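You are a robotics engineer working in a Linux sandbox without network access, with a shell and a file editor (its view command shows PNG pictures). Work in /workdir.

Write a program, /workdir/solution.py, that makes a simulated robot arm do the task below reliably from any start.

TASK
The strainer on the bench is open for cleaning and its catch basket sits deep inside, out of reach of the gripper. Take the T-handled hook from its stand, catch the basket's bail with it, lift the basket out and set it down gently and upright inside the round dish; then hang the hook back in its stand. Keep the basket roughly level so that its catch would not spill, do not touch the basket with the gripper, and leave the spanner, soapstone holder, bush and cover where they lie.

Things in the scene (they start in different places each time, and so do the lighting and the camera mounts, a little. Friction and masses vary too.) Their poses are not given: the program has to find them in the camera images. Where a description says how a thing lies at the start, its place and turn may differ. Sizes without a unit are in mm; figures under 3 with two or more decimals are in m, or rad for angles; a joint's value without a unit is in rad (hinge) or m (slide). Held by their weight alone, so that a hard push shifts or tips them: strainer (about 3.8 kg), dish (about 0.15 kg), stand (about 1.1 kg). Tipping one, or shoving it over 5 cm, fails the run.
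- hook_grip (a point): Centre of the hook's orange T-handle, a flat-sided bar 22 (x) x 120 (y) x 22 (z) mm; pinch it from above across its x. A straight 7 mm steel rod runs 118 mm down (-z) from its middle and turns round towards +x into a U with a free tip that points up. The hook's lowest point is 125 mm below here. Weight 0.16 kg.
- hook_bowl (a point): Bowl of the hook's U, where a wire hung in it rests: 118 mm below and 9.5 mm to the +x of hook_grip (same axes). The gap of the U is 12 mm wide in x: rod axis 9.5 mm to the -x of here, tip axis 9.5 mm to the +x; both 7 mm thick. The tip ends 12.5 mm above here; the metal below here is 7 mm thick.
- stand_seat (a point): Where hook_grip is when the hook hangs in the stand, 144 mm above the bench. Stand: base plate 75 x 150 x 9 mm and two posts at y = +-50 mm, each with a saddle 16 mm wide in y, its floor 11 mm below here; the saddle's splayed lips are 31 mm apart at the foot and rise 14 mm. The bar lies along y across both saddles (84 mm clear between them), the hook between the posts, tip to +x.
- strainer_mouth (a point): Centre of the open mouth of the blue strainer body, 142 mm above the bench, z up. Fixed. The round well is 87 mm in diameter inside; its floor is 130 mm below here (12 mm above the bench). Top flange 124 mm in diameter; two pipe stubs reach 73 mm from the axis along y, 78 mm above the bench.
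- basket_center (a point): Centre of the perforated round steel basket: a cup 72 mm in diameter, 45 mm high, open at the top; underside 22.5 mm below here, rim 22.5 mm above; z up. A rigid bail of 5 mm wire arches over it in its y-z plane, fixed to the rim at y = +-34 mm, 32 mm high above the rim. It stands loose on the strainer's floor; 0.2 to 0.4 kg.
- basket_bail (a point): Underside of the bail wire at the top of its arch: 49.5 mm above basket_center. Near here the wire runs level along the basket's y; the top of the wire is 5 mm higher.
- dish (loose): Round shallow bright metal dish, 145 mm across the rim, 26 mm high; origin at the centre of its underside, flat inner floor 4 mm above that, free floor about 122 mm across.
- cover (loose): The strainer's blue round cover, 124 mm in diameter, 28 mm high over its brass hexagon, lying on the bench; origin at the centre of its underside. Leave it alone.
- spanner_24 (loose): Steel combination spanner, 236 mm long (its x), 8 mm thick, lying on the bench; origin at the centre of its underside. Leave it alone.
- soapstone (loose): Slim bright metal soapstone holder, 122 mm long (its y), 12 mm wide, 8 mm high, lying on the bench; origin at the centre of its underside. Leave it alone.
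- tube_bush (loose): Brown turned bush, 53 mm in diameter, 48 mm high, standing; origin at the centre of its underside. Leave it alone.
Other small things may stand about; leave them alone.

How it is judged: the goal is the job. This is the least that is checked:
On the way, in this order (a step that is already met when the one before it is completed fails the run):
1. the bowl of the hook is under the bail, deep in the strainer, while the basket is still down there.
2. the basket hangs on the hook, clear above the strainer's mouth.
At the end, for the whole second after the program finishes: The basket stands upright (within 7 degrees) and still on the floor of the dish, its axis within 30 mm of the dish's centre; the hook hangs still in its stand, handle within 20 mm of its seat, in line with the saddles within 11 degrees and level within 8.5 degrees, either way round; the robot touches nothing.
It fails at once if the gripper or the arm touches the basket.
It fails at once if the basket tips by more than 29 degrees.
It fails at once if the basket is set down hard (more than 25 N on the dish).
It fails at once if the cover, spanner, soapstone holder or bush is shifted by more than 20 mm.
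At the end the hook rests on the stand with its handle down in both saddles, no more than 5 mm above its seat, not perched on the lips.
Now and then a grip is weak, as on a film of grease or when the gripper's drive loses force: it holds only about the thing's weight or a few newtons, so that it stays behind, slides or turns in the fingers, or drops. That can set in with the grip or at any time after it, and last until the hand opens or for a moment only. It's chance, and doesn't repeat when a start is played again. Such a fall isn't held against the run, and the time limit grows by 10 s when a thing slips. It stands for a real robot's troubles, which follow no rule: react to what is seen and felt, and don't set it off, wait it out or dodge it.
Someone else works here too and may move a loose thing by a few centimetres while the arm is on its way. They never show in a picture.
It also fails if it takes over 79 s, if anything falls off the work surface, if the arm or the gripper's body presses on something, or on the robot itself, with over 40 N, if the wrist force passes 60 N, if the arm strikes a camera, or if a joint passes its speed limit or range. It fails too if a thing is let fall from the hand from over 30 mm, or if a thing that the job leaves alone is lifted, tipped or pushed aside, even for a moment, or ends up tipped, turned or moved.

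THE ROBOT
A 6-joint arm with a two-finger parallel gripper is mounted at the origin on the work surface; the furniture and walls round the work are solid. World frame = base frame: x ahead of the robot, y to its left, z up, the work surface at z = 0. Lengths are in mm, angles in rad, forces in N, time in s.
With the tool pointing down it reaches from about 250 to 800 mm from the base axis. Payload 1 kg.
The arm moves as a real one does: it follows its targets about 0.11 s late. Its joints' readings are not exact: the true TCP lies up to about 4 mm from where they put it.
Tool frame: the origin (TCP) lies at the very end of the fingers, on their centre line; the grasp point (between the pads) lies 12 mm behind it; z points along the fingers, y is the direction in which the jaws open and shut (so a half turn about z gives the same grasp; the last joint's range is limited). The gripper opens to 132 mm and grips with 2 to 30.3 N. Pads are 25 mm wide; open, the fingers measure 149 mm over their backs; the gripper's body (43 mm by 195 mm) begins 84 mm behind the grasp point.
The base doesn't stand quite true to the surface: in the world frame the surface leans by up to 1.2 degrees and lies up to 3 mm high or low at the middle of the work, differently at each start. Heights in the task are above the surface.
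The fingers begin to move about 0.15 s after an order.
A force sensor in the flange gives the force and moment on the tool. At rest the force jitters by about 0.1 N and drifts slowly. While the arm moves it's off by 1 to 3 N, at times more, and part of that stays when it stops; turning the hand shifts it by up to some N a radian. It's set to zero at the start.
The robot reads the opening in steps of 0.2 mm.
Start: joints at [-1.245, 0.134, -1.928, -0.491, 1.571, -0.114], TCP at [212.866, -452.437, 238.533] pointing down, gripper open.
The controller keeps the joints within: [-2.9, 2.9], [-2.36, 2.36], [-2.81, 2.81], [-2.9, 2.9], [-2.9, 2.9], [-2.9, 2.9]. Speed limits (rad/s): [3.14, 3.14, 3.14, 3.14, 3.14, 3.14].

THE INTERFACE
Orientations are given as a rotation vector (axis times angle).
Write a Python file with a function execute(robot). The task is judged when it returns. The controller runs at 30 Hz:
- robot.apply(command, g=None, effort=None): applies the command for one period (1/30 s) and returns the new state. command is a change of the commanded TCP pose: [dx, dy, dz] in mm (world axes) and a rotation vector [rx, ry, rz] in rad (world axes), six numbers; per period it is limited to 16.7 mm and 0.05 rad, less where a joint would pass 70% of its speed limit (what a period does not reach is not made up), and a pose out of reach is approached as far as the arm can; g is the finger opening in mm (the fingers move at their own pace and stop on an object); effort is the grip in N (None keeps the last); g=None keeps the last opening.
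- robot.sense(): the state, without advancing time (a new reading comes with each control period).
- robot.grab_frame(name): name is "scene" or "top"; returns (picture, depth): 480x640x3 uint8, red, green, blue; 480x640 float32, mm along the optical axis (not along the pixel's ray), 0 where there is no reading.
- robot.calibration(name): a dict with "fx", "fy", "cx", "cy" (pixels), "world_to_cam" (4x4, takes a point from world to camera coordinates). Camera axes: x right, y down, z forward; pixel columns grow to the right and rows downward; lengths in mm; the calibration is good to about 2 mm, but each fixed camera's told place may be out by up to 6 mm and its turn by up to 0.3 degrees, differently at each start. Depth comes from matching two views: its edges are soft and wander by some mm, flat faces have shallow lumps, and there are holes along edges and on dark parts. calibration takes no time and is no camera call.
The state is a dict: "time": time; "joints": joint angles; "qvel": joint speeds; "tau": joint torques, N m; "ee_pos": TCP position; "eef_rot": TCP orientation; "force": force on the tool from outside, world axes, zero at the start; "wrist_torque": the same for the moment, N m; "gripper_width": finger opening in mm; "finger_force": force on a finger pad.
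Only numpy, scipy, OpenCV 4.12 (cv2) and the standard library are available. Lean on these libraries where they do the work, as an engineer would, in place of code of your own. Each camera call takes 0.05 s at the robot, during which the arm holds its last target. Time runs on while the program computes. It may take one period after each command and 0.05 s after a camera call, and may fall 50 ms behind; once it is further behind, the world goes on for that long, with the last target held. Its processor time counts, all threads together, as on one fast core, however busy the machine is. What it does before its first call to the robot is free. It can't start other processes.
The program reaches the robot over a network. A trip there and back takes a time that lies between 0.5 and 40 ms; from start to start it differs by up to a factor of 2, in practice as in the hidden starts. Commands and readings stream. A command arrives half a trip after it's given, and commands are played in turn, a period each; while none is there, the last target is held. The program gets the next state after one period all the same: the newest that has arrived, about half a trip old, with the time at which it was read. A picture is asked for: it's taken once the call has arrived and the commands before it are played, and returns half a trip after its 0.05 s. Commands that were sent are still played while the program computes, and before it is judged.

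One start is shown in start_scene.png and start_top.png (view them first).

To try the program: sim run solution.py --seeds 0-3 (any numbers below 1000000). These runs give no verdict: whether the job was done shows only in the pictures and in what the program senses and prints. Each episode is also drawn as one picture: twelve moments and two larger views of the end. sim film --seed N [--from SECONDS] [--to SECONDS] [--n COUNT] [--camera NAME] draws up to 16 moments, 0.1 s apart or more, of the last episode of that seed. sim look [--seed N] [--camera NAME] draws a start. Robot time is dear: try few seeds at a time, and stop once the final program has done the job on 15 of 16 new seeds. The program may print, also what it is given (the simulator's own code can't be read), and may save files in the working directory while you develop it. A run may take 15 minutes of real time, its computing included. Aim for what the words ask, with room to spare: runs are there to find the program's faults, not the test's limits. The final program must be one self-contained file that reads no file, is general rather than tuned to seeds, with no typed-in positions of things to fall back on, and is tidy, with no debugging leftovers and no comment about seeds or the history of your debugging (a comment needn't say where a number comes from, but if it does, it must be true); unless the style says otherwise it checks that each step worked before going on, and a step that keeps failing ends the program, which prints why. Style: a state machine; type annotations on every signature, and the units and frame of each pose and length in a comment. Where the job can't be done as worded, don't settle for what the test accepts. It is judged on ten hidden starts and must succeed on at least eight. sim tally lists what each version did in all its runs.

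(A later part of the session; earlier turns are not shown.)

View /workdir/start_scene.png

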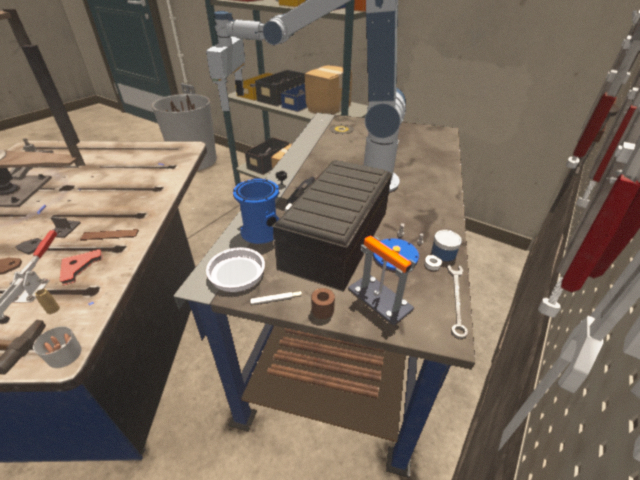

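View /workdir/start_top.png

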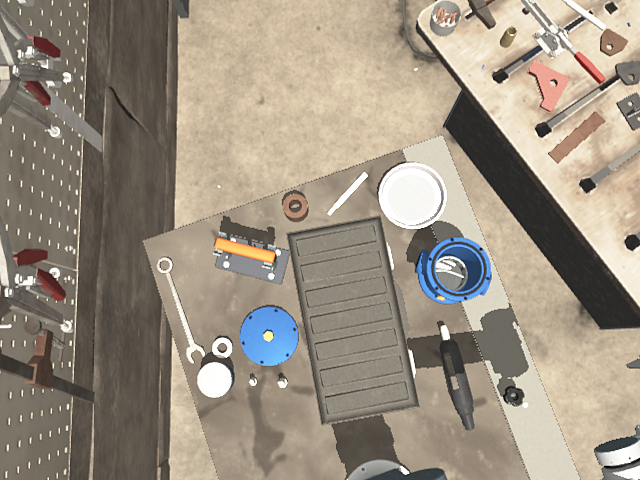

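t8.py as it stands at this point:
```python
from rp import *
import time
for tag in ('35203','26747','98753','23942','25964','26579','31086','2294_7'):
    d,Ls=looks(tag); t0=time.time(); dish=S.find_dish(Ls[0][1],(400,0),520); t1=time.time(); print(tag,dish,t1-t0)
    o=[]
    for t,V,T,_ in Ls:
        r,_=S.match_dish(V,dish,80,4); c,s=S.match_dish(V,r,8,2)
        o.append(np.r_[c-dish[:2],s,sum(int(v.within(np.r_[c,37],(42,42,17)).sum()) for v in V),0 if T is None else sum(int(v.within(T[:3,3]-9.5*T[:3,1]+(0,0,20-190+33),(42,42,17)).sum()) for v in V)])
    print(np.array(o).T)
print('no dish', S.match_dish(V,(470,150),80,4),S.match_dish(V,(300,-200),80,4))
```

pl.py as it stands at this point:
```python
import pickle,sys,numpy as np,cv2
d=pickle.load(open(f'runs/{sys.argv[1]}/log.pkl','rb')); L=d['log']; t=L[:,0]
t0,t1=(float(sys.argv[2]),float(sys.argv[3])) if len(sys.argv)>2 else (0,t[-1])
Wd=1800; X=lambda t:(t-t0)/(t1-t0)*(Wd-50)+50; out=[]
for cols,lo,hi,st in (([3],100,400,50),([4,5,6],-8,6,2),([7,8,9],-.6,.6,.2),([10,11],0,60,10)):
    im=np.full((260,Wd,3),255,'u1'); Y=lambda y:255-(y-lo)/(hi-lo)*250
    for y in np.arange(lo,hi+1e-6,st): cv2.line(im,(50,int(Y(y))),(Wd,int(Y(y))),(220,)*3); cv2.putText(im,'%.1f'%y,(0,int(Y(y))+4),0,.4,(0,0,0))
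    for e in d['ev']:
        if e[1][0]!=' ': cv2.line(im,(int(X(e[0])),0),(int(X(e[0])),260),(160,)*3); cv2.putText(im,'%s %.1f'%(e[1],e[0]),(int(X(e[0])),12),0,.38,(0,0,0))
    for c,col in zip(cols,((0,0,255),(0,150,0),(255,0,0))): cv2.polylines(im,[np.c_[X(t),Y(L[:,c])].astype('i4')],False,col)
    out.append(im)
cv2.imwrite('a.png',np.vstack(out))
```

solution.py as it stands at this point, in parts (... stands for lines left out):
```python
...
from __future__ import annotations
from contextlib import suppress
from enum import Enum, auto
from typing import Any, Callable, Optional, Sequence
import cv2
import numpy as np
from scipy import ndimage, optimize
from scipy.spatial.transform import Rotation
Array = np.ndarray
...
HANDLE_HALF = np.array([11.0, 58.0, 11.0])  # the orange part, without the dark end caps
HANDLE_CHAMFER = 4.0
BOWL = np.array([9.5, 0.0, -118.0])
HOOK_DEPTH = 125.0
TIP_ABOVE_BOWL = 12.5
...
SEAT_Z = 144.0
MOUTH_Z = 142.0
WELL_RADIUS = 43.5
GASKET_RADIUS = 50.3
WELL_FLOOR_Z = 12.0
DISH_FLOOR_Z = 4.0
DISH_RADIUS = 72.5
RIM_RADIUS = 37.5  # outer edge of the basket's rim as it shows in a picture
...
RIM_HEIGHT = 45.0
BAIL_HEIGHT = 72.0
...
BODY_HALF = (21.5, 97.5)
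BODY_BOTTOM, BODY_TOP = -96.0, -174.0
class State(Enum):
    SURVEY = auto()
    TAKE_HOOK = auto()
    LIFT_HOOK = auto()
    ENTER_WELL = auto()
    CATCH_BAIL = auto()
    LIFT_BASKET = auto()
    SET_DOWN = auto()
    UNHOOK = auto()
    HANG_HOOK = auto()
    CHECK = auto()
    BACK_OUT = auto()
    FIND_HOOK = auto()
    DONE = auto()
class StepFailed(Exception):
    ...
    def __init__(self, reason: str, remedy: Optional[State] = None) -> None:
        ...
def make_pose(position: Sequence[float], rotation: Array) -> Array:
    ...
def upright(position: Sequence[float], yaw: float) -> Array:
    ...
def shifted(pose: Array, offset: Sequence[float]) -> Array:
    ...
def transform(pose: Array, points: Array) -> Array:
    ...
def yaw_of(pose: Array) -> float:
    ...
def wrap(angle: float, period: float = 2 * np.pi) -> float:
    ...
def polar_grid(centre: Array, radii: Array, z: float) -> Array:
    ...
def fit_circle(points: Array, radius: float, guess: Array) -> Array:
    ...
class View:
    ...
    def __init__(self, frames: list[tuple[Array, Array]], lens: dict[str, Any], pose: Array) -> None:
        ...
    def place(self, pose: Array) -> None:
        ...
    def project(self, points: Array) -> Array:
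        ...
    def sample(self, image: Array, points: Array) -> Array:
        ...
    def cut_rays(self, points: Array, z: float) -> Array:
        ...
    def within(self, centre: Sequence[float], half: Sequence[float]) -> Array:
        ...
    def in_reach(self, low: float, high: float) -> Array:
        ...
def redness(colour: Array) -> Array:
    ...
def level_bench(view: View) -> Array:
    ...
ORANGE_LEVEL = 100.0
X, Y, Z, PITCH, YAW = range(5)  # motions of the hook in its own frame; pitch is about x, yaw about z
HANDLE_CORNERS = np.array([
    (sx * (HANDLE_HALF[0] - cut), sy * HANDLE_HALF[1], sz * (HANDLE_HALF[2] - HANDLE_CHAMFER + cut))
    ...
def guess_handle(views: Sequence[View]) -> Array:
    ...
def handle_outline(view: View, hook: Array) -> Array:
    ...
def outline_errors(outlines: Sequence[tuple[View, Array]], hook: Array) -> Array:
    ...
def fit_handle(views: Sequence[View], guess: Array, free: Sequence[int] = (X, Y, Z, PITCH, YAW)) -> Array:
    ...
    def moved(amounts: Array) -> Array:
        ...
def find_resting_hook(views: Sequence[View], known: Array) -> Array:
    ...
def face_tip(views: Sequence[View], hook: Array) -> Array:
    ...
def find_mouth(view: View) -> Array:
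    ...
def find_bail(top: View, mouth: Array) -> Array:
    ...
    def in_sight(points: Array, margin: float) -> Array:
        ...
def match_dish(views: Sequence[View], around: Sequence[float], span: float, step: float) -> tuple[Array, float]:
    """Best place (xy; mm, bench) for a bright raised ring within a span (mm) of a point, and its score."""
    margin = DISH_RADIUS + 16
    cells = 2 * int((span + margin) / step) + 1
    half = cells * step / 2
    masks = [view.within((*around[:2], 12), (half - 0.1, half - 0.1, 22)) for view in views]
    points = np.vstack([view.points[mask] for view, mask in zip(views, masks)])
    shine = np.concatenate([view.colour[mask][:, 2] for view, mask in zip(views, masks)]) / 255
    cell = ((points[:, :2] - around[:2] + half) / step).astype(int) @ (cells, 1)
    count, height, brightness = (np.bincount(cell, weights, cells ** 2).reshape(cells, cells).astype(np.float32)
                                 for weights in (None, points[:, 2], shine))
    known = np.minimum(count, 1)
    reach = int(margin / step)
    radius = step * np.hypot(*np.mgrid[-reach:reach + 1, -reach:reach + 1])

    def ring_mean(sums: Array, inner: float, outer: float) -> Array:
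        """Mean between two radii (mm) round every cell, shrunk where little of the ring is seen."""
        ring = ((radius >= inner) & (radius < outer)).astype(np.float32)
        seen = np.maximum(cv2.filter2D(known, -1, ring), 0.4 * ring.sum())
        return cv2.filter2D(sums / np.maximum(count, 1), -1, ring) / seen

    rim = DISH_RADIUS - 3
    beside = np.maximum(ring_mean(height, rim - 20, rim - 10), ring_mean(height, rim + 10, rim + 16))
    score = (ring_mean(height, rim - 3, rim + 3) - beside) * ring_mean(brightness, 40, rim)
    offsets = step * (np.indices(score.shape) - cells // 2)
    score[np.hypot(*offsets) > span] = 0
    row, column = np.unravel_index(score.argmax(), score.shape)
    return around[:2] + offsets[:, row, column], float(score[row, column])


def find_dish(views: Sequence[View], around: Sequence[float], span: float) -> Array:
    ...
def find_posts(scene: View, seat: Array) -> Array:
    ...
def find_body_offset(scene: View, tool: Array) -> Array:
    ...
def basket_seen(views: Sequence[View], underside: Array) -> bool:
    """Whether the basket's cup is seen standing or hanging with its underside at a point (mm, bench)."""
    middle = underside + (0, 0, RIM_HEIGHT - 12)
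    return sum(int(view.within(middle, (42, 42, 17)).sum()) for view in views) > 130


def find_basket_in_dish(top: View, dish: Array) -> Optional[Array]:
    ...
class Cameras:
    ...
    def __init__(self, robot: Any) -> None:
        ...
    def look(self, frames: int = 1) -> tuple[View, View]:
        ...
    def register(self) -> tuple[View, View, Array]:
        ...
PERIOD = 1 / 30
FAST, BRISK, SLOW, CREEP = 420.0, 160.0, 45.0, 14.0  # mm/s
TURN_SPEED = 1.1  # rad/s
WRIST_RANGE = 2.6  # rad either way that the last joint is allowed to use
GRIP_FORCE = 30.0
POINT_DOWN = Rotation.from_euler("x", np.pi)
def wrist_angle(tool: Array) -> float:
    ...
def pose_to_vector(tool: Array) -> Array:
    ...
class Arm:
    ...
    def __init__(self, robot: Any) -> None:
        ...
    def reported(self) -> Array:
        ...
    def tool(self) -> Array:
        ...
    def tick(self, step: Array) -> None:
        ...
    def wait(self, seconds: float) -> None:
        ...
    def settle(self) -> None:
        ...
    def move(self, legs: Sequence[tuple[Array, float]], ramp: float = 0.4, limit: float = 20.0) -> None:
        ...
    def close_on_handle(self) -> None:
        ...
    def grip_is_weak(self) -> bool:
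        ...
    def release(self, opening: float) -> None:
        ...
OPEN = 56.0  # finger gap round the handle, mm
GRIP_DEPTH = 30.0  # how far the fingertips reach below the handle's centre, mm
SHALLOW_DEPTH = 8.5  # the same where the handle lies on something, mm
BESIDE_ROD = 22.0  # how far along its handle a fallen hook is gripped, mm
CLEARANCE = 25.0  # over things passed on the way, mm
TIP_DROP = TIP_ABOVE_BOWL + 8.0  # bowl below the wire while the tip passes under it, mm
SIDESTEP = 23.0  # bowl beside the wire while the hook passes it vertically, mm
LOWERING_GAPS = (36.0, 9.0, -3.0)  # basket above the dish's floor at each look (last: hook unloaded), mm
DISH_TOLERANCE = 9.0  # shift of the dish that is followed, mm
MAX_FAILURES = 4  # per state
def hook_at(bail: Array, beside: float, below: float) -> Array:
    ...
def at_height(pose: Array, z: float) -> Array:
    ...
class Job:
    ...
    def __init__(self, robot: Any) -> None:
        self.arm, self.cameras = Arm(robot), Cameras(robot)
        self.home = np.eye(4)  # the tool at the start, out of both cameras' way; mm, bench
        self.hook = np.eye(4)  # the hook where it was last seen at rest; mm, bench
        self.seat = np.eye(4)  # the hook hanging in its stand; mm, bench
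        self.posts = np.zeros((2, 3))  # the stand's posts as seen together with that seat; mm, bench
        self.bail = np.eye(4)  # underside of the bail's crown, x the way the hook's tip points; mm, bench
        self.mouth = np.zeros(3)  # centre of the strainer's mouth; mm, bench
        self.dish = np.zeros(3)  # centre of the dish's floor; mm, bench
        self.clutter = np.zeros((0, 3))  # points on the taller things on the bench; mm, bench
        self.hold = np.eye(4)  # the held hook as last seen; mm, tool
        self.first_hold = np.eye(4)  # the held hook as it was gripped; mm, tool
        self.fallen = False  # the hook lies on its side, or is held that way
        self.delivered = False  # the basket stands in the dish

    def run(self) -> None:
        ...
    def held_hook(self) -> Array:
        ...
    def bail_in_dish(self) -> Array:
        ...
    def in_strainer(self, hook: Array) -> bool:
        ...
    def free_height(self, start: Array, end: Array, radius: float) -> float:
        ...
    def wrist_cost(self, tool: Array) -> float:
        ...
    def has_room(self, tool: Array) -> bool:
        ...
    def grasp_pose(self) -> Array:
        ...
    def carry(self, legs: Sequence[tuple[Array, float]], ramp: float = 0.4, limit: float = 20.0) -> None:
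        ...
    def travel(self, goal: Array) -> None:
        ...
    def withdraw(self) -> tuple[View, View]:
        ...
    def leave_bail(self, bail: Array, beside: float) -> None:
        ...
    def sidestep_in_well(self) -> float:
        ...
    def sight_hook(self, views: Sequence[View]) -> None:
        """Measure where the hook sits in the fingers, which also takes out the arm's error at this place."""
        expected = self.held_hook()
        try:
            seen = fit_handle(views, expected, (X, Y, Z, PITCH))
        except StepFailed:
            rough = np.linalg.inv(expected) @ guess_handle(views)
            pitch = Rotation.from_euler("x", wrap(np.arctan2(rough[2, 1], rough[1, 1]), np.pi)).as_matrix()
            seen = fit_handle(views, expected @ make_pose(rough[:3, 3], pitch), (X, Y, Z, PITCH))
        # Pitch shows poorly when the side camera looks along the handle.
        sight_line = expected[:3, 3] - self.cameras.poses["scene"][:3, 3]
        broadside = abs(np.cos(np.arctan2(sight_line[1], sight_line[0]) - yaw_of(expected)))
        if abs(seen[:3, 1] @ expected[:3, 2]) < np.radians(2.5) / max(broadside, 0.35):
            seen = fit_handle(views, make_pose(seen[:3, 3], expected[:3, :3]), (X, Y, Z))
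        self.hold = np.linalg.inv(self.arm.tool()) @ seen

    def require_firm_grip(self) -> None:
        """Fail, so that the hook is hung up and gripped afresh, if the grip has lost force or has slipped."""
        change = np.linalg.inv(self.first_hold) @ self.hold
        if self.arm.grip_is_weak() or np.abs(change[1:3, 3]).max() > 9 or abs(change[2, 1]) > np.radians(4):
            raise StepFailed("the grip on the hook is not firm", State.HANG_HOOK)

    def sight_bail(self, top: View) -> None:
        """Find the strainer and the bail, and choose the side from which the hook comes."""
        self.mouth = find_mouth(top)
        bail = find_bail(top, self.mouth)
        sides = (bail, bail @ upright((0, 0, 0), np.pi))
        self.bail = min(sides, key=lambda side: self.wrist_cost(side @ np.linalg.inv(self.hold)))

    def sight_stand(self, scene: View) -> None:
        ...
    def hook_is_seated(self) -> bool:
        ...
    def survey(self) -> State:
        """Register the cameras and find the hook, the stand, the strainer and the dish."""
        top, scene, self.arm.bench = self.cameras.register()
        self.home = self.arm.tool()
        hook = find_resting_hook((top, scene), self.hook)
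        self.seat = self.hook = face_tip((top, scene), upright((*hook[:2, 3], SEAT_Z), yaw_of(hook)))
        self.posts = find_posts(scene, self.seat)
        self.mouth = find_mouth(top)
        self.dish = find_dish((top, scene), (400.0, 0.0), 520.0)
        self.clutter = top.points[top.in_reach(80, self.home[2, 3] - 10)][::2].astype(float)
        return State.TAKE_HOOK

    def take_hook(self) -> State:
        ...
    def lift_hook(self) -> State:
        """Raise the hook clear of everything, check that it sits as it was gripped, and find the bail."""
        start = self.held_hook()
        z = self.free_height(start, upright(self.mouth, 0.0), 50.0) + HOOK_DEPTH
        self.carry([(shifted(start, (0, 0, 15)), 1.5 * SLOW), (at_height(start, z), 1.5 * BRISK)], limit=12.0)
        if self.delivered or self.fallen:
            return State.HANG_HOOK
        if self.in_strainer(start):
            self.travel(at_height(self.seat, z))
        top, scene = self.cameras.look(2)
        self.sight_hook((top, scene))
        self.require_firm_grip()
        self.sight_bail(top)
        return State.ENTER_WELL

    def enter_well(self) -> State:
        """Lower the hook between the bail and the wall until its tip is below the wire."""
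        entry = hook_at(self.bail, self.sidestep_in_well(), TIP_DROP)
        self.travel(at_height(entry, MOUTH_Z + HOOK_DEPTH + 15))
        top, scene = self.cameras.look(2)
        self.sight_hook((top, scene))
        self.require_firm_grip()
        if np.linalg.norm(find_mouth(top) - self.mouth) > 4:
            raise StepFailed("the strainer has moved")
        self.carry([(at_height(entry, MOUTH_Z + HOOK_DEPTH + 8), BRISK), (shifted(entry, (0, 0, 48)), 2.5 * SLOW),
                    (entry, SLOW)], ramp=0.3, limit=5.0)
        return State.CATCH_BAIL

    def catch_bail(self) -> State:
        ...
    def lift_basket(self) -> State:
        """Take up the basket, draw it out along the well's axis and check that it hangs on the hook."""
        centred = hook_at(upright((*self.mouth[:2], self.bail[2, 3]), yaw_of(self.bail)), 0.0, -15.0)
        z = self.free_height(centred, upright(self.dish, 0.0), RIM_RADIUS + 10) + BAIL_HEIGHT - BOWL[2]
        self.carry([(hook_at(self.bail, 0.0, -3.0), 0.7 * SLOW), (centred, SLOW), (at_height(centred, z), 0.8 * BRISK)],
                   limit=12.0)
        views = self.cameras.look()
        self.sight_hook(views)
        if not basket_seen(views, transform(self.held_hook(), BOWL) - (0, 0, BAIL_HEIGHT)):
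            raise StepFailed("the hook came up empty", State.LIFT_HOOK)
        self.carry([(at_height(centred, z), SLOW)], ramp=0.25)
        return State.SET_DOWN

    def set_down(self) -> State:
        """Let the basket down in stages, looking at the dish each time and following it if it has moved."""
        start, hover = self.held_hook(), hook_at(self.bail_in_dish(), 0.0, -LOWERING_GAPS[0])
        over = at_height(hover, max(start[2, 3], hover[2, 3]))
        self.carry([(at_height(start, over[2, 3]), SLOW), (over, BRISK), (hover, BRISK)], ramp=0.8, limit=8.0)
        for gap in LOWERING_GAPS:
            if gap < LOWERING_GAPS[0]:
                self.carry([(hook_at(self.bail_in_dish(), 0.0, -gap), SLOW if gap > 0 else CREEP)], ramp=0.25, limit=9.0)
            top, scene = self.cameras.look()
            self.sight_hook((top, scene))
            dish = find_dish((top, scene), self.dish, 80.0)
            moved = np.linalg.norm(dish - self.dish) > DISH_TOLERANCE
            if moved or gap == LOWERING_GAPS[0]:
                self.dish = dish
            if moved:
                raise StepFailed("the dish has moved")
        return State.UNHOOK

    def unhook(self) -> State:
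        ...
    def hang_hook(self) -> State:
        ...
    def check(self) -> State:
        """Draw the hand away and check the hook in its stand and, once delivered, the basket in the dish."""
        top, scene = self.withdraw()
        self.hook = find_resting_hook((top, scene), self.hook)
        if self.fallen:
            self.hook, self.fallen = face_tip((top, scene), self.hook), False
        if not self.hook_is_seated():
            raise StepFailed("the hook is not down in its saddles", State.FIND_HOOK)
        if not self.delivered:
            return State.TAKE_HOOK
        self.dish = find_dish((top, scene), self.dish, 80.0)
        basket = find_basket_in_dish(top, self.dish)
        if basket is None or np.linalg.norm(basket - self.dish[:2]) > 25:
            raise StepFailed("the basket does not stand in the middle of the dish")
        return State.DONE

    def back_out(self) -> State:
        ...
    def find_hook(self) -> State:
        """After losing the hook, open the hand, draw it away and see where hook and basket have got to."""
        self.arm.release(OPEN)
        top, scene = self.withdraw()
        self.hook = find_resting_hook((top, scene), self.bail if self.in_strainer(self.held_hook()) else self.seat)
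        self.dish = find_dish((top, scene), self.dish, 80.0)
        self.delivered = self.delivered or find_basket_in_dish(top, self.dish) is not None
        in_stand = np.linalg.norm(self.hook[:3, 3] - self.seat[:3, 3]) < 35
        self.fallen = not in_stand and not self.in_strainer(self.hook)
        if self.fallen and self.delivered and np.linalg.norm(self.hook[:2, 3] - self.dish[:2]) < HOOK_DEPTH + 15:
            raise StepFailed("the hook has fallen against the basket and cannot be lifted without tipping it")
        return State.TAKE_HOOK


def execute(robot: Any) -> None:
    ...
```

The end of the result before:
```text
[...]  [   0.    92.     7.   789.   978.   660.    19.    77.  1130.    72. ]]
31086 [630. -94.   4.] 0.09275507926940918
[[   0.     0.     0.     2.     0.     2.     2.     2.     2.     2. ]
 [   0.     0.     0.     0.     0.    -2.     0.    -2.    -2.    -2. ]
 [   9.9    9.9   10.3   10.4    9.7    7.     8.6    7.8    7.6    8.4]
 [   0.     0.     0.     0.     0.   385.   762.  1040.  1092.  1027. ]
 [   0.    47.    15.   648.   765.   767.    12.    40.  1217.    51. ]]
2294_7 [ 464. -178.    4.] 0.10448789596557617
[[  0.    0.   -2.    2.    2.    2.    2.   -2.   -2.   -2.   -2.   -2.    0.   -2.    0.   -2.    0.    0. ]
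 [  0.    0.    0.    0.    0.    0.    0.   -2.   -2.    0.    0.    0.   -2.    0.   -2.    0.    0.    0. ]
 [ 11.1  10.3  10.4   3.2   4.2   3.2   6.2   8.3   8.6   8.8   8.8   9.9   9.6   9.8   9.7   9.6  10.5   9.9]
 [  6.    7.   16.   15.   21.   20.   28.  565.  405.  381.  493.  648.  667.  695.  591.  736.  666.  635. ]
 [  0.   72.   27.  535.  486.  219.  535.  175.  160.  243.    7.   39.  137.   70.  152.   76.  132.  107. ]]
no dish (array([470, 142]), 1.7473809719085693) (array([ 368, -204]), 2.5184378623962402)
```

```bash
cd /workdir; sed -i 's/    beside = np.maximum(ring_mean(height, rim - 20, rim - 10), ring_mean(height, rim + 10, rim + 16))/    beside = (ring_mean(height, rim - 18, rim - 10) + ring_mean(height, rim + 10, rim + 16)) \/ 2/; s/for view in views) > 130/for view in views) > 230/' solution.py; OMP_NUM_THREADS=1 python3 t8.py | awk 'NR%6<5 && NR%6>0'
echo "('enter_well',0.6,'drop',0.4)" > inj.txt; sim run dev.py --seeds 9
echo "('lift_hook',0.15,'drop',0.4)" > inj.txt; sim run dev.py --seeds 10
echo "('enter_well',2.9,'drop',0.4)" > inj.txt; sim run dev.py --seeds 11
```

```text
35203 [658. -86.   4.] 0.09602832794189453
[[   0.     2.     2.     2.     2.     2.    16.    18.    16.    16. ]
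 [   0.     2.     0.     0.     0.     2.    -8.   -10.    -8.    -8. ]
 [  10.9   10.5   10.2   10.8   10.3    8.4    8.4    7.3    7.9    7.8]
26747 [ 438. -138.    4.] 0.12317371368408203
[[   0.     0.     0.     0.     0.    -2.     0.    -2.    -2.    -2. ]
 [   0.     2.     2.     2.     2.     0.     0.     2.     2.     2. ]
 [  12.5   12.8   12.     9.3    9.    11.6   11.7   12.2   12.7   12.7]
98753 [624. -98.   4.] 0.11721348762512207
[[   0.    -2.    -2.    -2.    -2.    -4.    -4.    -2.     0.     0. ]
 [   0.    -2.     0.    -2.    -2.    -4.    -4.    -2.    -2.    -2. ]
 [  11.1   11.4   10.9   11.3   11.2   10.3    8.9    9.8   10.7   10.2]
23942 [ 474. -140.    4.] 0.1117711067199707
[[   0.     0.     0.     2.     0.     0.    -2.     0.     0.     0. ]
 [   0.     0.     0.     0.     2.    -2.     0.     0.     0.     0. ]
 [  12.1   11.3   11.2    9.6   10.1    9.2    8.6   10.8   11.1   11.2]
25964 [ 608. -106.    4.] 0.10756254196166992
[[   0.     0.     0.     0.   -14.   -14.   -16.   -14.   -14.   -14. ]
 [   0.     2.     2.     2.    22.    20.    22.    22.    22.    22. ]
 [  11.1   11.6   11.    11.5   10.6    8.2    7.7   10.7    9.7   10.7]
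26579 [ 472. -174.    4.] 0.10469865798950195
[[   0.     0.     0.     0.     2.     2.     0.     0.    -2.     0. ]
 [   0.     2.     0.     0.     0.     0.     0.     0.     0.     2. ]
 [  11.7   12.    11.9   11.1   11.2   10.    10.2   11.5   12.2   11.6]
31086 [630. -94.   4.] 0.11668610572814941
[[   0.     0.     0.     2.     2.     2.     2.     2.     2.     2. ]
 [   0.     0.     0.     0.     0.    -2.    -2.    -2.     0.     0. ]
 [  11.8   11.5   11.9   12.3   11.4    9.4   10.4   10.5   10.4   11. ]
2294_7 [ 464. -178.    4.] 0.11006903648376465
[[  0.    0.   -2.    2.    2.    2.    2.   -2.   -2.   -2.   -2.   -2.    0.   -2.    0.   -2.    0.    0. ]
 [  0.   -2.    0.    0.    0.    0.    0.   -2.   -2.    0.    0.    0.   -2.    0.   -2.    0.    0.    0. ]
 [ 13.   12.6  12.3   3.6   4.5   3.3   7.4  10.8  10.7  10.6  10.6  11.4  11.7  11.8  12.2  11.9  12.4  12. ]
no dish (array([470, 146]), 1.9716143608093262) (array([ 368, -204]), 2.7075624465942383)
seed 9: ran (16.37 s, 0.17 s of it while the program computed)
  peaks (forces smoothed over 0.04 s; joint_speed as a share of its limit): {'wrist_N': 2.44, 'joint_speed': 0.54}
  printed:
    9.4 s, ENTER_WELL: the hook slipped out of the fingers.
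    12.0 s, TAKE_HOOK: there is no room for the gripper where the hook lies.
    13.0 s, TAKE_HOOK: there is no room for the gripper where the hook lies.
    13.9 s, TAKE_HOOK: there is no room for the gripper where the hook lies.
    14.9 s, TAKE_HOOK: there is no room for the gripper where the hook lies.
    Giving up: TAKE_HOOK failed 4 times.
    tag 31921_10
seed 9 drawn, picture: /workdir/pics/film_19_9.png
1 run
seed 10: ran (46.28 s, 0.3 s of it while the program computed)
  peaks (forces smoothed over 0.04 s; joint_speed as a share of its limit): {'wrist_N': 4.46, 'joint_speed': 0.53}
  printed:
    7.3 s, LIFT_HOOK: the hook slipped out of the fingers.
    44.7 s: the basket is in the dish and the hook in its stand.
    tag 12834_11
seed 10 drawn, picture: /workdir/pics/film_20_10.png
1 run
seed 11: ran (42.92 s, 0.26 s of it while the program computed)
  peaks (forces smoothed over 0.04 s; joint_speed as a share of its limit): {'wrist_N': 4.35, 'joint_speed': 0.51}
  printed:
    11.7 s, ENTER_WELL: the hook slipped out of the fingers.
    41.4 s: the basket is in the dish and the hook in its stand.
    tag 17108_12
seed 11 drawn, picture: /workdir/pics/film_21_11.png
1 run
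```

```bash
cd /workdir; cat runs/31921_10/ev.txt runs/17108_12/ev.txt; python3 pl.py 17108_12
```

View /workdir/pics/film_19_9.png

View /workdir/a.png

```text
  0.0 survey
  0.0    find_resting_hook [459.4 322.5 144. ] [ 0.   0.  13.7]
  0.0    find_posts [477.5 274.4  95.2 453.6 370.7  93.6]
  0.0    find_dish [ 448. -176.    4.]
  0.0 take_hook
  3.1    find_body_offset [4.8 1.  4.2]
  3.1    find_resting_hook [459.4 322.5 144. ] [ 0.   0.  13.7]
  6.8 lift_hook
  8.2    sight_hook [-1.  -0.3  0. ] [-0.  0. -0.]
  8.2    sight_bail [ 676.  -103.4  142. ] [ 674.1 -102.4   84. ] [0. 0. 0.]
  8.2 enter_well
  9.4 find_hook
 12.0    find_resting_hook [573.  328.4  13.1] [-0.4 -0.  34.8]
 12.0    find_dish [ 448. -176.    4.]
 12.0    find_basket_in_dish [None]
 12.0 take_hook
 12.0 find_hook
 13.0    find_resting_hook [573.  328.3  13.1] [-0.3  0.  34.8]
 13.0    find_dish [ 450. -176.    4.]
 13.0    find_basket_in_dish [None]
 13.0 take_hook
 13.0 find_hook
 13.9    find_resting_hook [572.9 328.4  13.1] [-0.4 -0.  34.8]
 13.9    find_dish [ 448. -176.    4.]
 13.9    find_basket_in_dish [None]
 13.9 take_hook
 13.9 find_hook
 14.9    find_resting_hook [572.9 328.4  13.1] [-0.3 -0.  34.8]
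 14.9    find_dish [ 448. -178.    4.]
 14.9    find_basket_in_dish [None]
 14.9 take_hook
  0.0 survey
  0.0    find_resting_hook [504.4 278.5 144. ] [0.  0.  7.9]
  0.0    find_posts [516.  227.3  94.2 501.2 326.6  94. ]
  0.0    find_dish [ 622. -100.    4.]
  0.0 take_hook
  3.3    find_body_offset [-2.3 -2.8  4.4]
  3.3    find_resting_hook [504.4 278.5 144. ] [0.  0.  7.9]
  6.8 lift_hook
  8.2    sight_hook [-1.  -0.1 -1. ] [0. 0. 0.]
  8.2    sight_bail [ 446.3 -140.1  142. ] [ 446.8 -140.7   84. ] [  0.   0. -10.]
  8.2 enter_well
 10.4    sight_hook [-0.5 -1.7 -0.2] [ 0.  0. -0.]
 11.7 find_hook
 14.2    find_resting_hook [ 417.9 -133.9  152.4] [ 0.5  0.  10.8]
 14.2    find_dish [ 622. -100.    4.]
 14.2    find_basket_in_dish [None]
 14.2 take_hook
 16.0    find_body_offset [-0.8 -0.3  0.2]
 16.0    find_resting_hook [ 417.9 -133.9  152.4] [ 0.5  0.  10.8]
 19.0 catch_bail
 19.0    sight_hook [0.  0.2 0.1] [0. 0. 0.]
 20.9 lift_basket
 23.6    sight_hook [0.7 0.2 1.3] [ 0.  0. -0.]
 23.6    basket_seen [ True]
 24.3 set_down
 27.2    sight_hook [-0.5  0.7  0.2] [-0.  0.  0.]
 27.2    find_dish [ 620. -102.    4.]
 28.4    sight_hook [-0.5  0.8 -0. ] [-0.  0.  0.]
 28.4    find_dish [ 620. -102.    4.]
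 29.7    sight_hook [-0.5  0.7  0. ] [-0.  0.  0.]
 29.7    find_dish [ 622. -100.    4.]
 29.7 unhook
 32.4    sight_hook [-1.1  0.9 -0.5] [-0.  0.  0.]
 32.4    basket_seen [ True]
 32.4 hang_hook
 34.7    sight_hook [ 0.4  1.2 -1.1] [-0.  0.  0.]
 34.7    find_posts [518.  227.1  92.5 503.8 327.4  93.2]
 36.2    sight_hook [ 1.1  1.3 -0.4] [-0.  0.  0.]
 36.2    find_posts [518.5 227.6  92.3 503.5 327.   92.6]
 38.2 check
 41.4    find_resting_hook [504.4 278.5 144. ] [0.  0.  7.9]
 41.4    find_dish [ 622. -100.    4.]
 41.4    find_basket_in_dish [ 618.3 -102.3]
```

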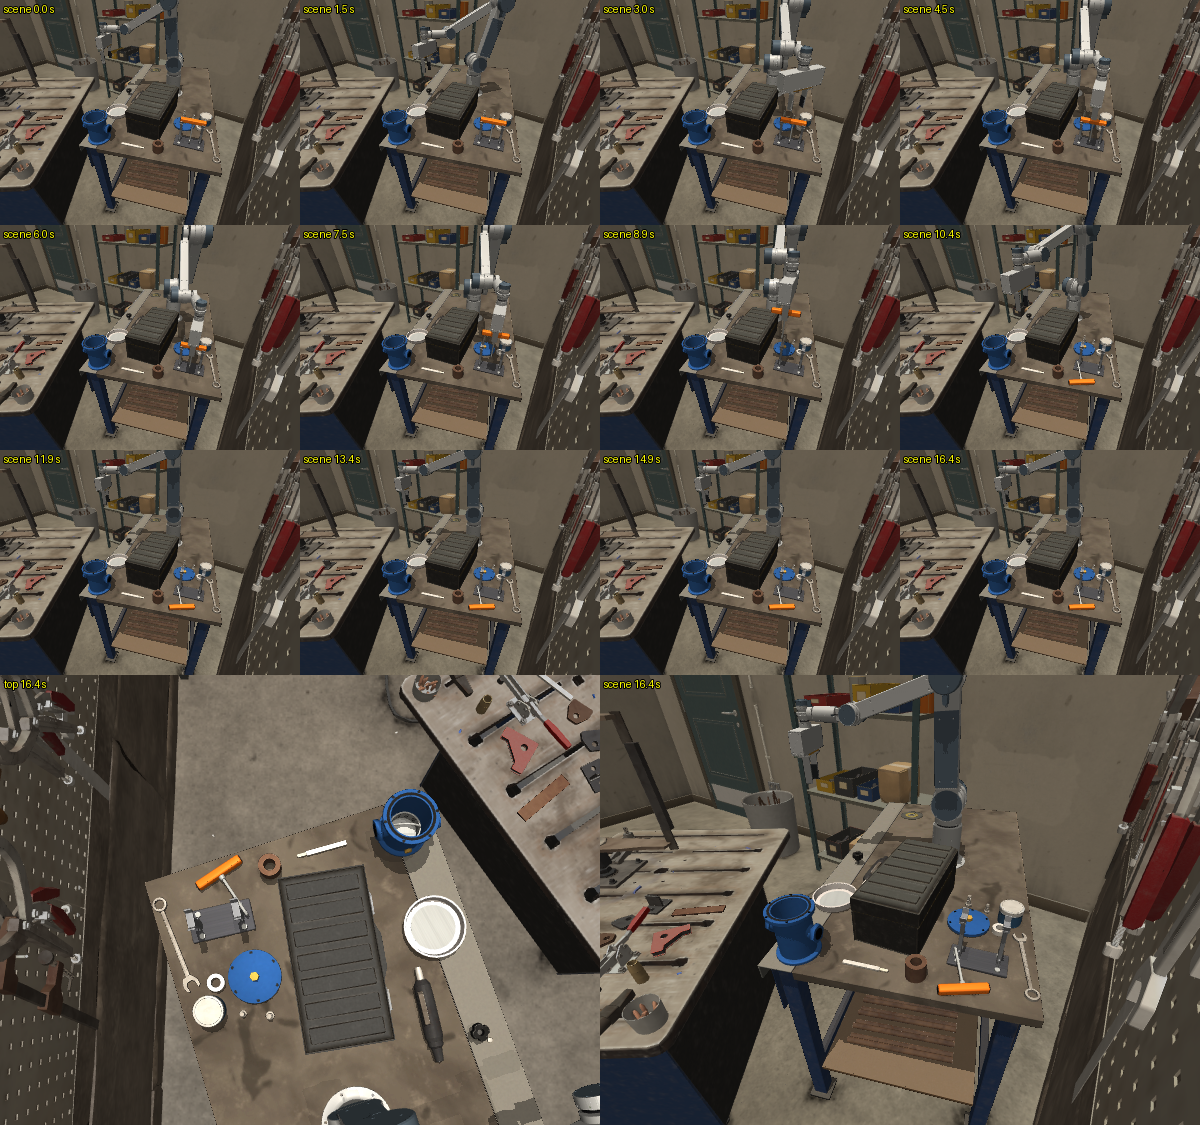

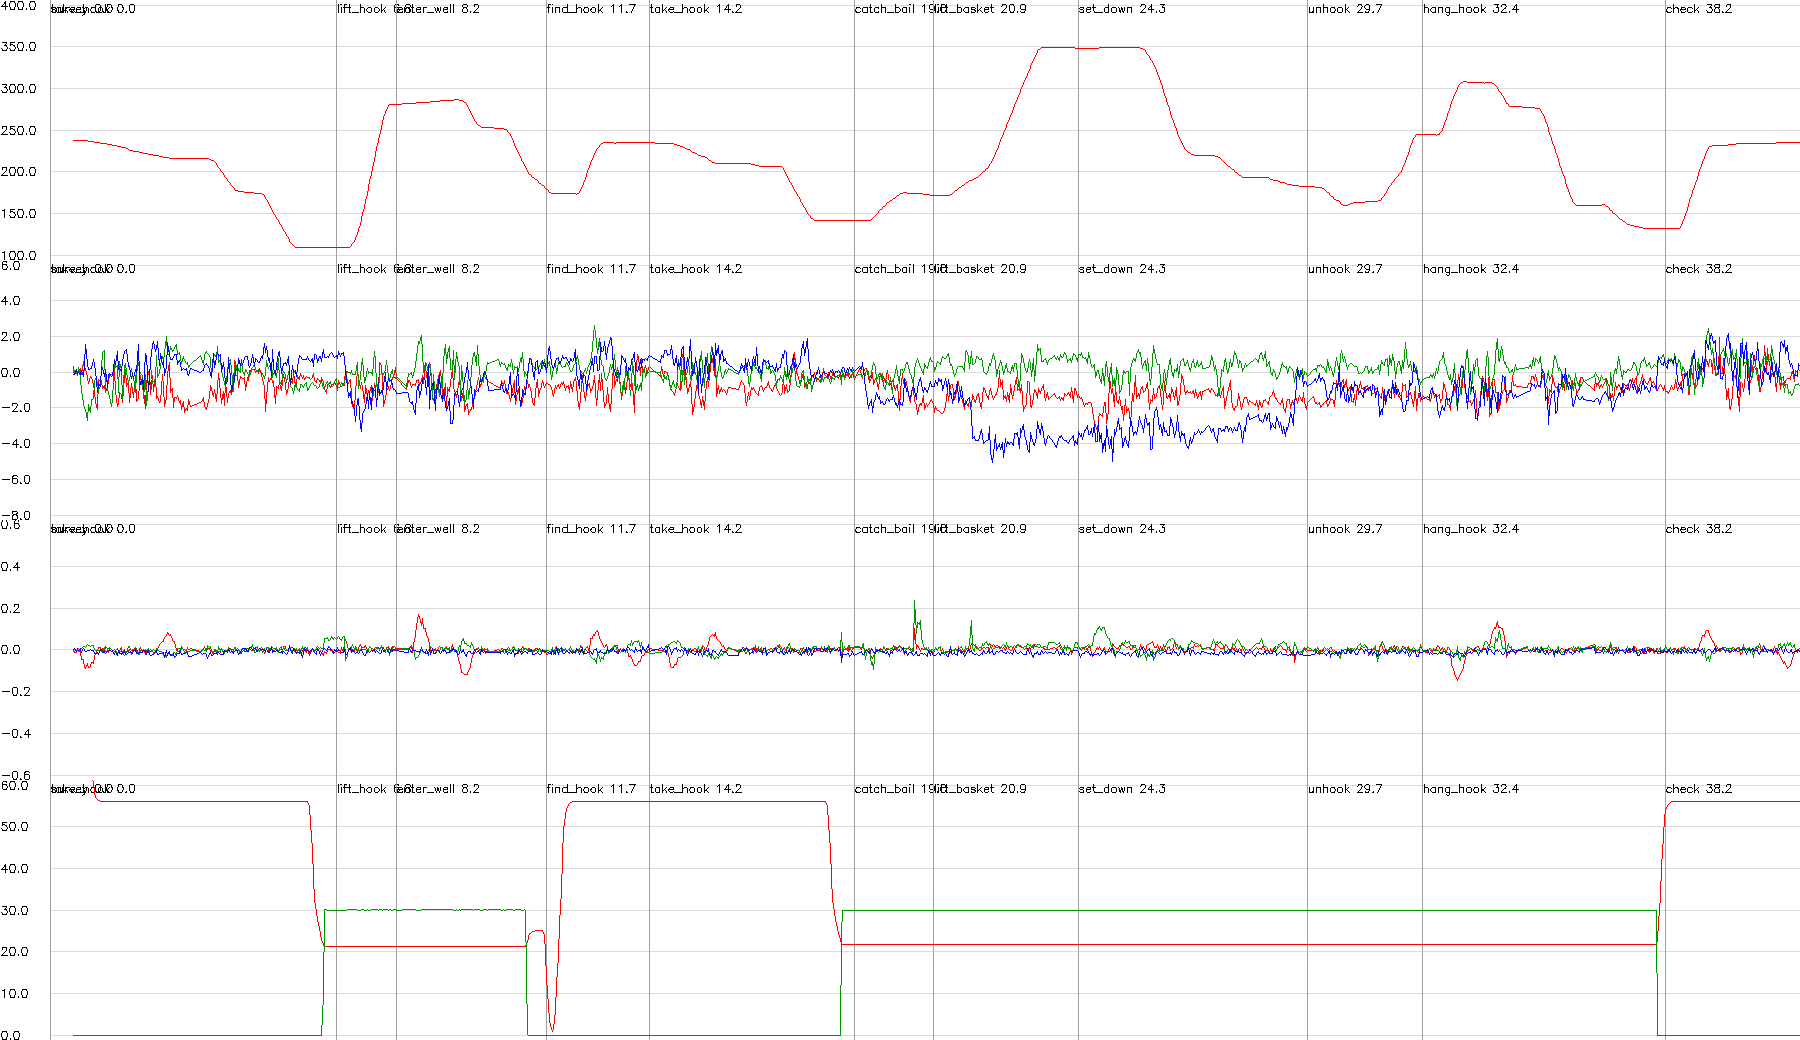

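```bash
cd /workdir; python3 - <<'E'
s=open('solution.py').read()
def rep(a,b):
    global s
    assert s.count(a)==1,(s.count(a),a); s=s.replace(a,b)
rep('''        self.clutter = top.points[top.in_reach(80, self.home[2, 3] - 10)][::2].astype(float)
''','''        self.sight_clutter(top)
''')
rep('''    def sight_bail(''','''    def sight_clutter(self, top: View) -> None:
        """Note what stands on the bench, from a view taken with the hand withdrawn."""
        self.clutter = top.points[top.in_reach(80, self.home[2, 3] - 10)][::2].astype(float)

    def sight_bail(''')
rep('''        top, scene = self.withdraw()
        self.hook = find_resting_hook((top, scene), self.bail if self.in_strainer(self.held_hook()) else self.seat)
''','''        last_pose = self.held_hook()
        top, scene = self.withdraw()
        self.sight_clutter(top)
        self.hook = find_resting_hook((top, scene), last_pose if was_gripped else self.hook)
''')
rep('''        last_pose = self.held_hook()
''','')
rep("last_pose if was_gripped else self.hook","self.hook")
rep('''        self.hold = np.linalg.inv(self.arm.tool()) @ seen
''','''        self.hook, self.hold = seen, np.linalg.inv(self.arm.tool()) @ seen
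''')
rep("# the hook where it was last seen at rest; mm, bench","# the hook where it was last seen; mm, bench")
rep('''    def require_firm_grip(self) -> None:
        """Fail, so that the hook is hung up and gripped afresh, if the grip has lost force or has slipped."""''','''    def require_firm_grip(self, remedy: State) -> None:
        """Fail if the grip has lost force, or the hook has slid or turned since it was gripped."""''')
rep('"the grip on the hook is not firm", State.HANG_HOOK)','"the grip on the hook is not firm", remedy)')
s=s.replace("self.require_firm_grip()","self.require_firm_grip(State.HANG_HOOK)")
rep('''        self.carry([(hook_at(self.bail, 0.0, -3.0), 0.7 * SLOW), (centred, SLOW), (at_height(centred, z), 0.8 * BRISK)],
                   limit=12.0)
''','''        self.carry([(hook_at(self.bail, 0.0, -3.0), 0.7 * SLOW), (centred, SLOW)], limit=12.0)
        self.sight_hook(self.cameras.look())
        self.require_firm_grip(State.BACK_OUT)
        self.carry([(shifted(centred, (0, 0, 10)), SLOW), (at_height(centred, z), 0.8 * BRISK)], limit=8.0)
''')
rep('''        self.carry([(at_height(centred, z), SLOW)], ramp=0.25)
''','')
rep('''        over = at_height(hover, max(start[2, 3], hover[2, 3]))
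''','''        clear = self.free_height(start, hover, RIM_RADIUS + 10) + BAIL_HEIGHT - BOWL[2]
        over_dish = np.linalg.norm(start[:2, 3] - hover[:2, 3]) < DISH_RADIUS
        over = at_height(hover, max(start[2, 3], hover[2, 3] if over_dish else clear))
''')
open('solution.py','w').write(s)
E
echo "('enter_well',0.95,'drop',0.4)" > inj.txt; sim run dev.py --seeds 12
echo "('catch_bail',0.0,'weak',99)" > inj.txt; sim run dev.py --seeds 13
echo "('hang_hook',1.45,'drop',0.4)" > inj.txt; sim run dev.py --seeds 14
```

```text
seed 12: ran (16.55 s, 0.29 s of it while the program computed)
  peaks (forces smoothed over 0.04 s; joint_speed as a share of its limit): {'wrist_N': 2.28, 'joint_speed': 0.41}
  printed:
    10.2 s, ENTER_WELL: the hook slipped out of the fingers.
    12.2 s, FIND_HOOK: the hook's handle is not where it was expected.
    13.2 s, FIND_HOOK: the hook's handle is not where it was expected.
    14.1 s, FIND_HOOK: the hook's handle is not where it was expected.
    15.0 s, FIND_HOOK: the hook's handle is not where it was expected.
    Giving up: FIND_HOOK failed 4 times.
    tag 1917_13
seed 12 drawn, picture: /workdir/pics/film_22_12.png
1 run
seed 13: ran (65.35 s, 0.29 s of it while the program computed)
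  peaks (forces smoothed over 0.04 s; joint_speed as a share of its limit): {'wrist_N': 4.54, 'joint_speed': 0.52}; upsets: ['dish was moved 32 mm at 1.7 s']
  printed:
    15.2 s, LIFT_BASKET: the grip on the hook is not firm.
    20.7 s, LIFT_HOOK: the grip on the hook is not firm.
    47.9 s, SET_DOWN: the dish has moved.
    63.8 s: the basket is in the dish and the hook in its stand.
    tag 38223_14
seed 13 drawn, picture: /workdir/pics/film_23_13.png
1 run
seed 14: ran (35.33 s, 0.42 s of it while the program computed)
  peaks (forces smoothed over 0.04 s; joint_speed as a share of its limit): {'wrist_N': 4.29, 'joint_speed': 0.53}
  printed:
    27.4 s, HANG_HOOK: the hook slipped out of the fingers.
    30.7 s, TAKE_HOOK: there is no room for the gripper where the hook lies.
    31.7 s, TAKE_HOOK: there is no room for the gripper where the hook lies.
    32.7 s, TAKE_HOOK: there is no room for the gripper where the hook lies.
    33.8 s, TAKE_HOOK: there is no room for the gripper where the hook lies.
    Giving up: TAKE_HOOK failed 4 times.
    tag 37048_15
seed 14 drawn, picture: /workdir/pics/film_24_14.png
1 run
```

```bash
cd /workdir; cat runs/38223_14/ev.txt; tail -8 runs/37048_15/ev.txt; python3 pl.py 38223_14; python3 - <<'E'
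import cv2,numpy as np
cv2.imwrite('b.png',np.vstack([cv2.imread(f'pics/film_{k}.png')[675:] for k in ('22_12','24_14')]))
E
```

View /workdir/b.png

View /workdir/a.png

```text
  0.0 survey
  0.0    find_resting_hook [507.9 303.9 144. ] [0.  0.  0.6]
  0.0    find_posts [516.4 254.   93.2 515.1 353.5  93.3]
  0.0    find_dish [ 478. -170.    4.]
  0.0 take_hook
  3.4    find_body_offset [1.7 1.4 6. ]
  3.4    find_resting_hook [507.9 303.9 144. ] [0.  0.  0.6]
  6.8 lift_hook
  8.2    sight_hook [-0.4  0.2  0.7] [-0.  0. -0.]
  8.2    sight_bail [ 634.1 -100.2  142. ] [ 636.7 -100.8   84. ] [  0.   0. -34.]
  8.2 enter_well
 10.3    sight_hook [-0.5 -1.7  1.1] [ 0.  0. -0.]
 12.5 catch_bail
 12.5    sight_hook [ 0.1 -1.1  0.1] [ 0.  0. -0.]
 13.6 lift_basket
 15.2    sight_hook [  0.1  -1.4 -15.5] [ 0.  0. -0.]
 15.2 back_out
 17.9 lift_hook
 20.7    sight_hook [ -0.3   0.5 -17.2] [ 0.  0. -0.]
 20.7 hang_hook
 21.8    sight_hook [ -0.2   0.3 -16.8] [ 0.  0. -0.]
 21.8    find_posts [515.4 253.5  93.5 515.2 353.   95.7]
 23.4    sight_hook [  0.5  -0.1 -17.7] [-0.  0. -0.]
 23.4    find_posts [515.3 254.1  91.6 514.5 353.8  94.4]
 25.3 check
 28.5    find_resting_hook [507.9 303.9 144. ] [0.  0.  0.6]
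 28.5 take_hook
 31.3    find_body_offset [-0.3  0.6  0.8]
 31.3    find_resting_hook [507.9 303.9 144. ] [0.  0.  0.6]
 34.7 lift_hook
 36.1    sight_hook [-0.2 -0.5  0.6] [-0.  0. -0.]
 36.1    sight_bail [ 634.1 -100.1  142. ] [ 634.  -100.9   84. ] [  0.   0. -36.]
 36.1 enter_well
 38.2    sight_hook [ 0.2 -2.2  1.4] [ 0.  0. -0.]
 40.4 catch_bail
 40.4    sight_hook [ 0.8 -1.   0.6] [0. 0. 0.]
 41.4 lift_basket
 43.0    sight_hook [ 0.8 -1.9  0.3] [0. 0. 0.]
 44.9    sight_hook [-0.8 -2.8  0.6] [0. 0. 0.]
 44.9    basket_seen [ True]
 44.9 set_down
 47.9    sight_hook [ 0.1 -2.5  1.2] [-0.  0.  0.]
 47.9    find_dish [ 460. -196.    4.]
 47.9 set_down
 49.2    sight_hook [-0.4 -3.   0.8] [-0.  0.  0.]
 49.2    find_dish [ 460. -200.    4.]
 50.4    sight_hook [-0.3 -2.8  0.8] [0. 0. 0.]
 50.4    find_dish [ 460. -198.    4.]
 51.7    sight_hook [-0.2 -2.8  1.1] [0. 0. 0.]
 51.7    find_dish [ 460. -198.    4.]
 51.7 unhook
 54.4    sight_hook [-0.2 -2.9  1.5] [0. 0. 0.]
 54.4    basket_seen [ True]
 54.4 hang_hook
 56.9    sight_hook [-0.1 -0.7 -0.2] [0. 0. 0.]
 56.9    find_posts [516.1 253.6  95.6 516.  353.6  94.7]
 58.5    sight_hook [ 0.5 -0.8 -0.6] [0. 0. 0.]
 58.5    find_posts [515.7 253.1  93.7 515.  353.8  96. ]
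 60.5 check
 63.8    find_resting_hook [509.4 303.2 144. ] [0. 0. 0.]
 63.8    find_dish [ 460. -196.    4.]
 63.8    find_basket_in_dish [ 461. -201.]
 31.7 find_hook
 32.7    find_resting_hook [415.2 215.2  21.8] [ 6.5  0.  79.9]
 32.7    find_dish [ 480. -112.    4.]
 32.7 take_hook
 32.7 find_hook
 33.8    find_resting_hook [415.2 215.2  21.8] [ 6.5  0.  79.9]
 33.8    find_dish [ 480. -112.    4.]
 33.8 take_hook
```

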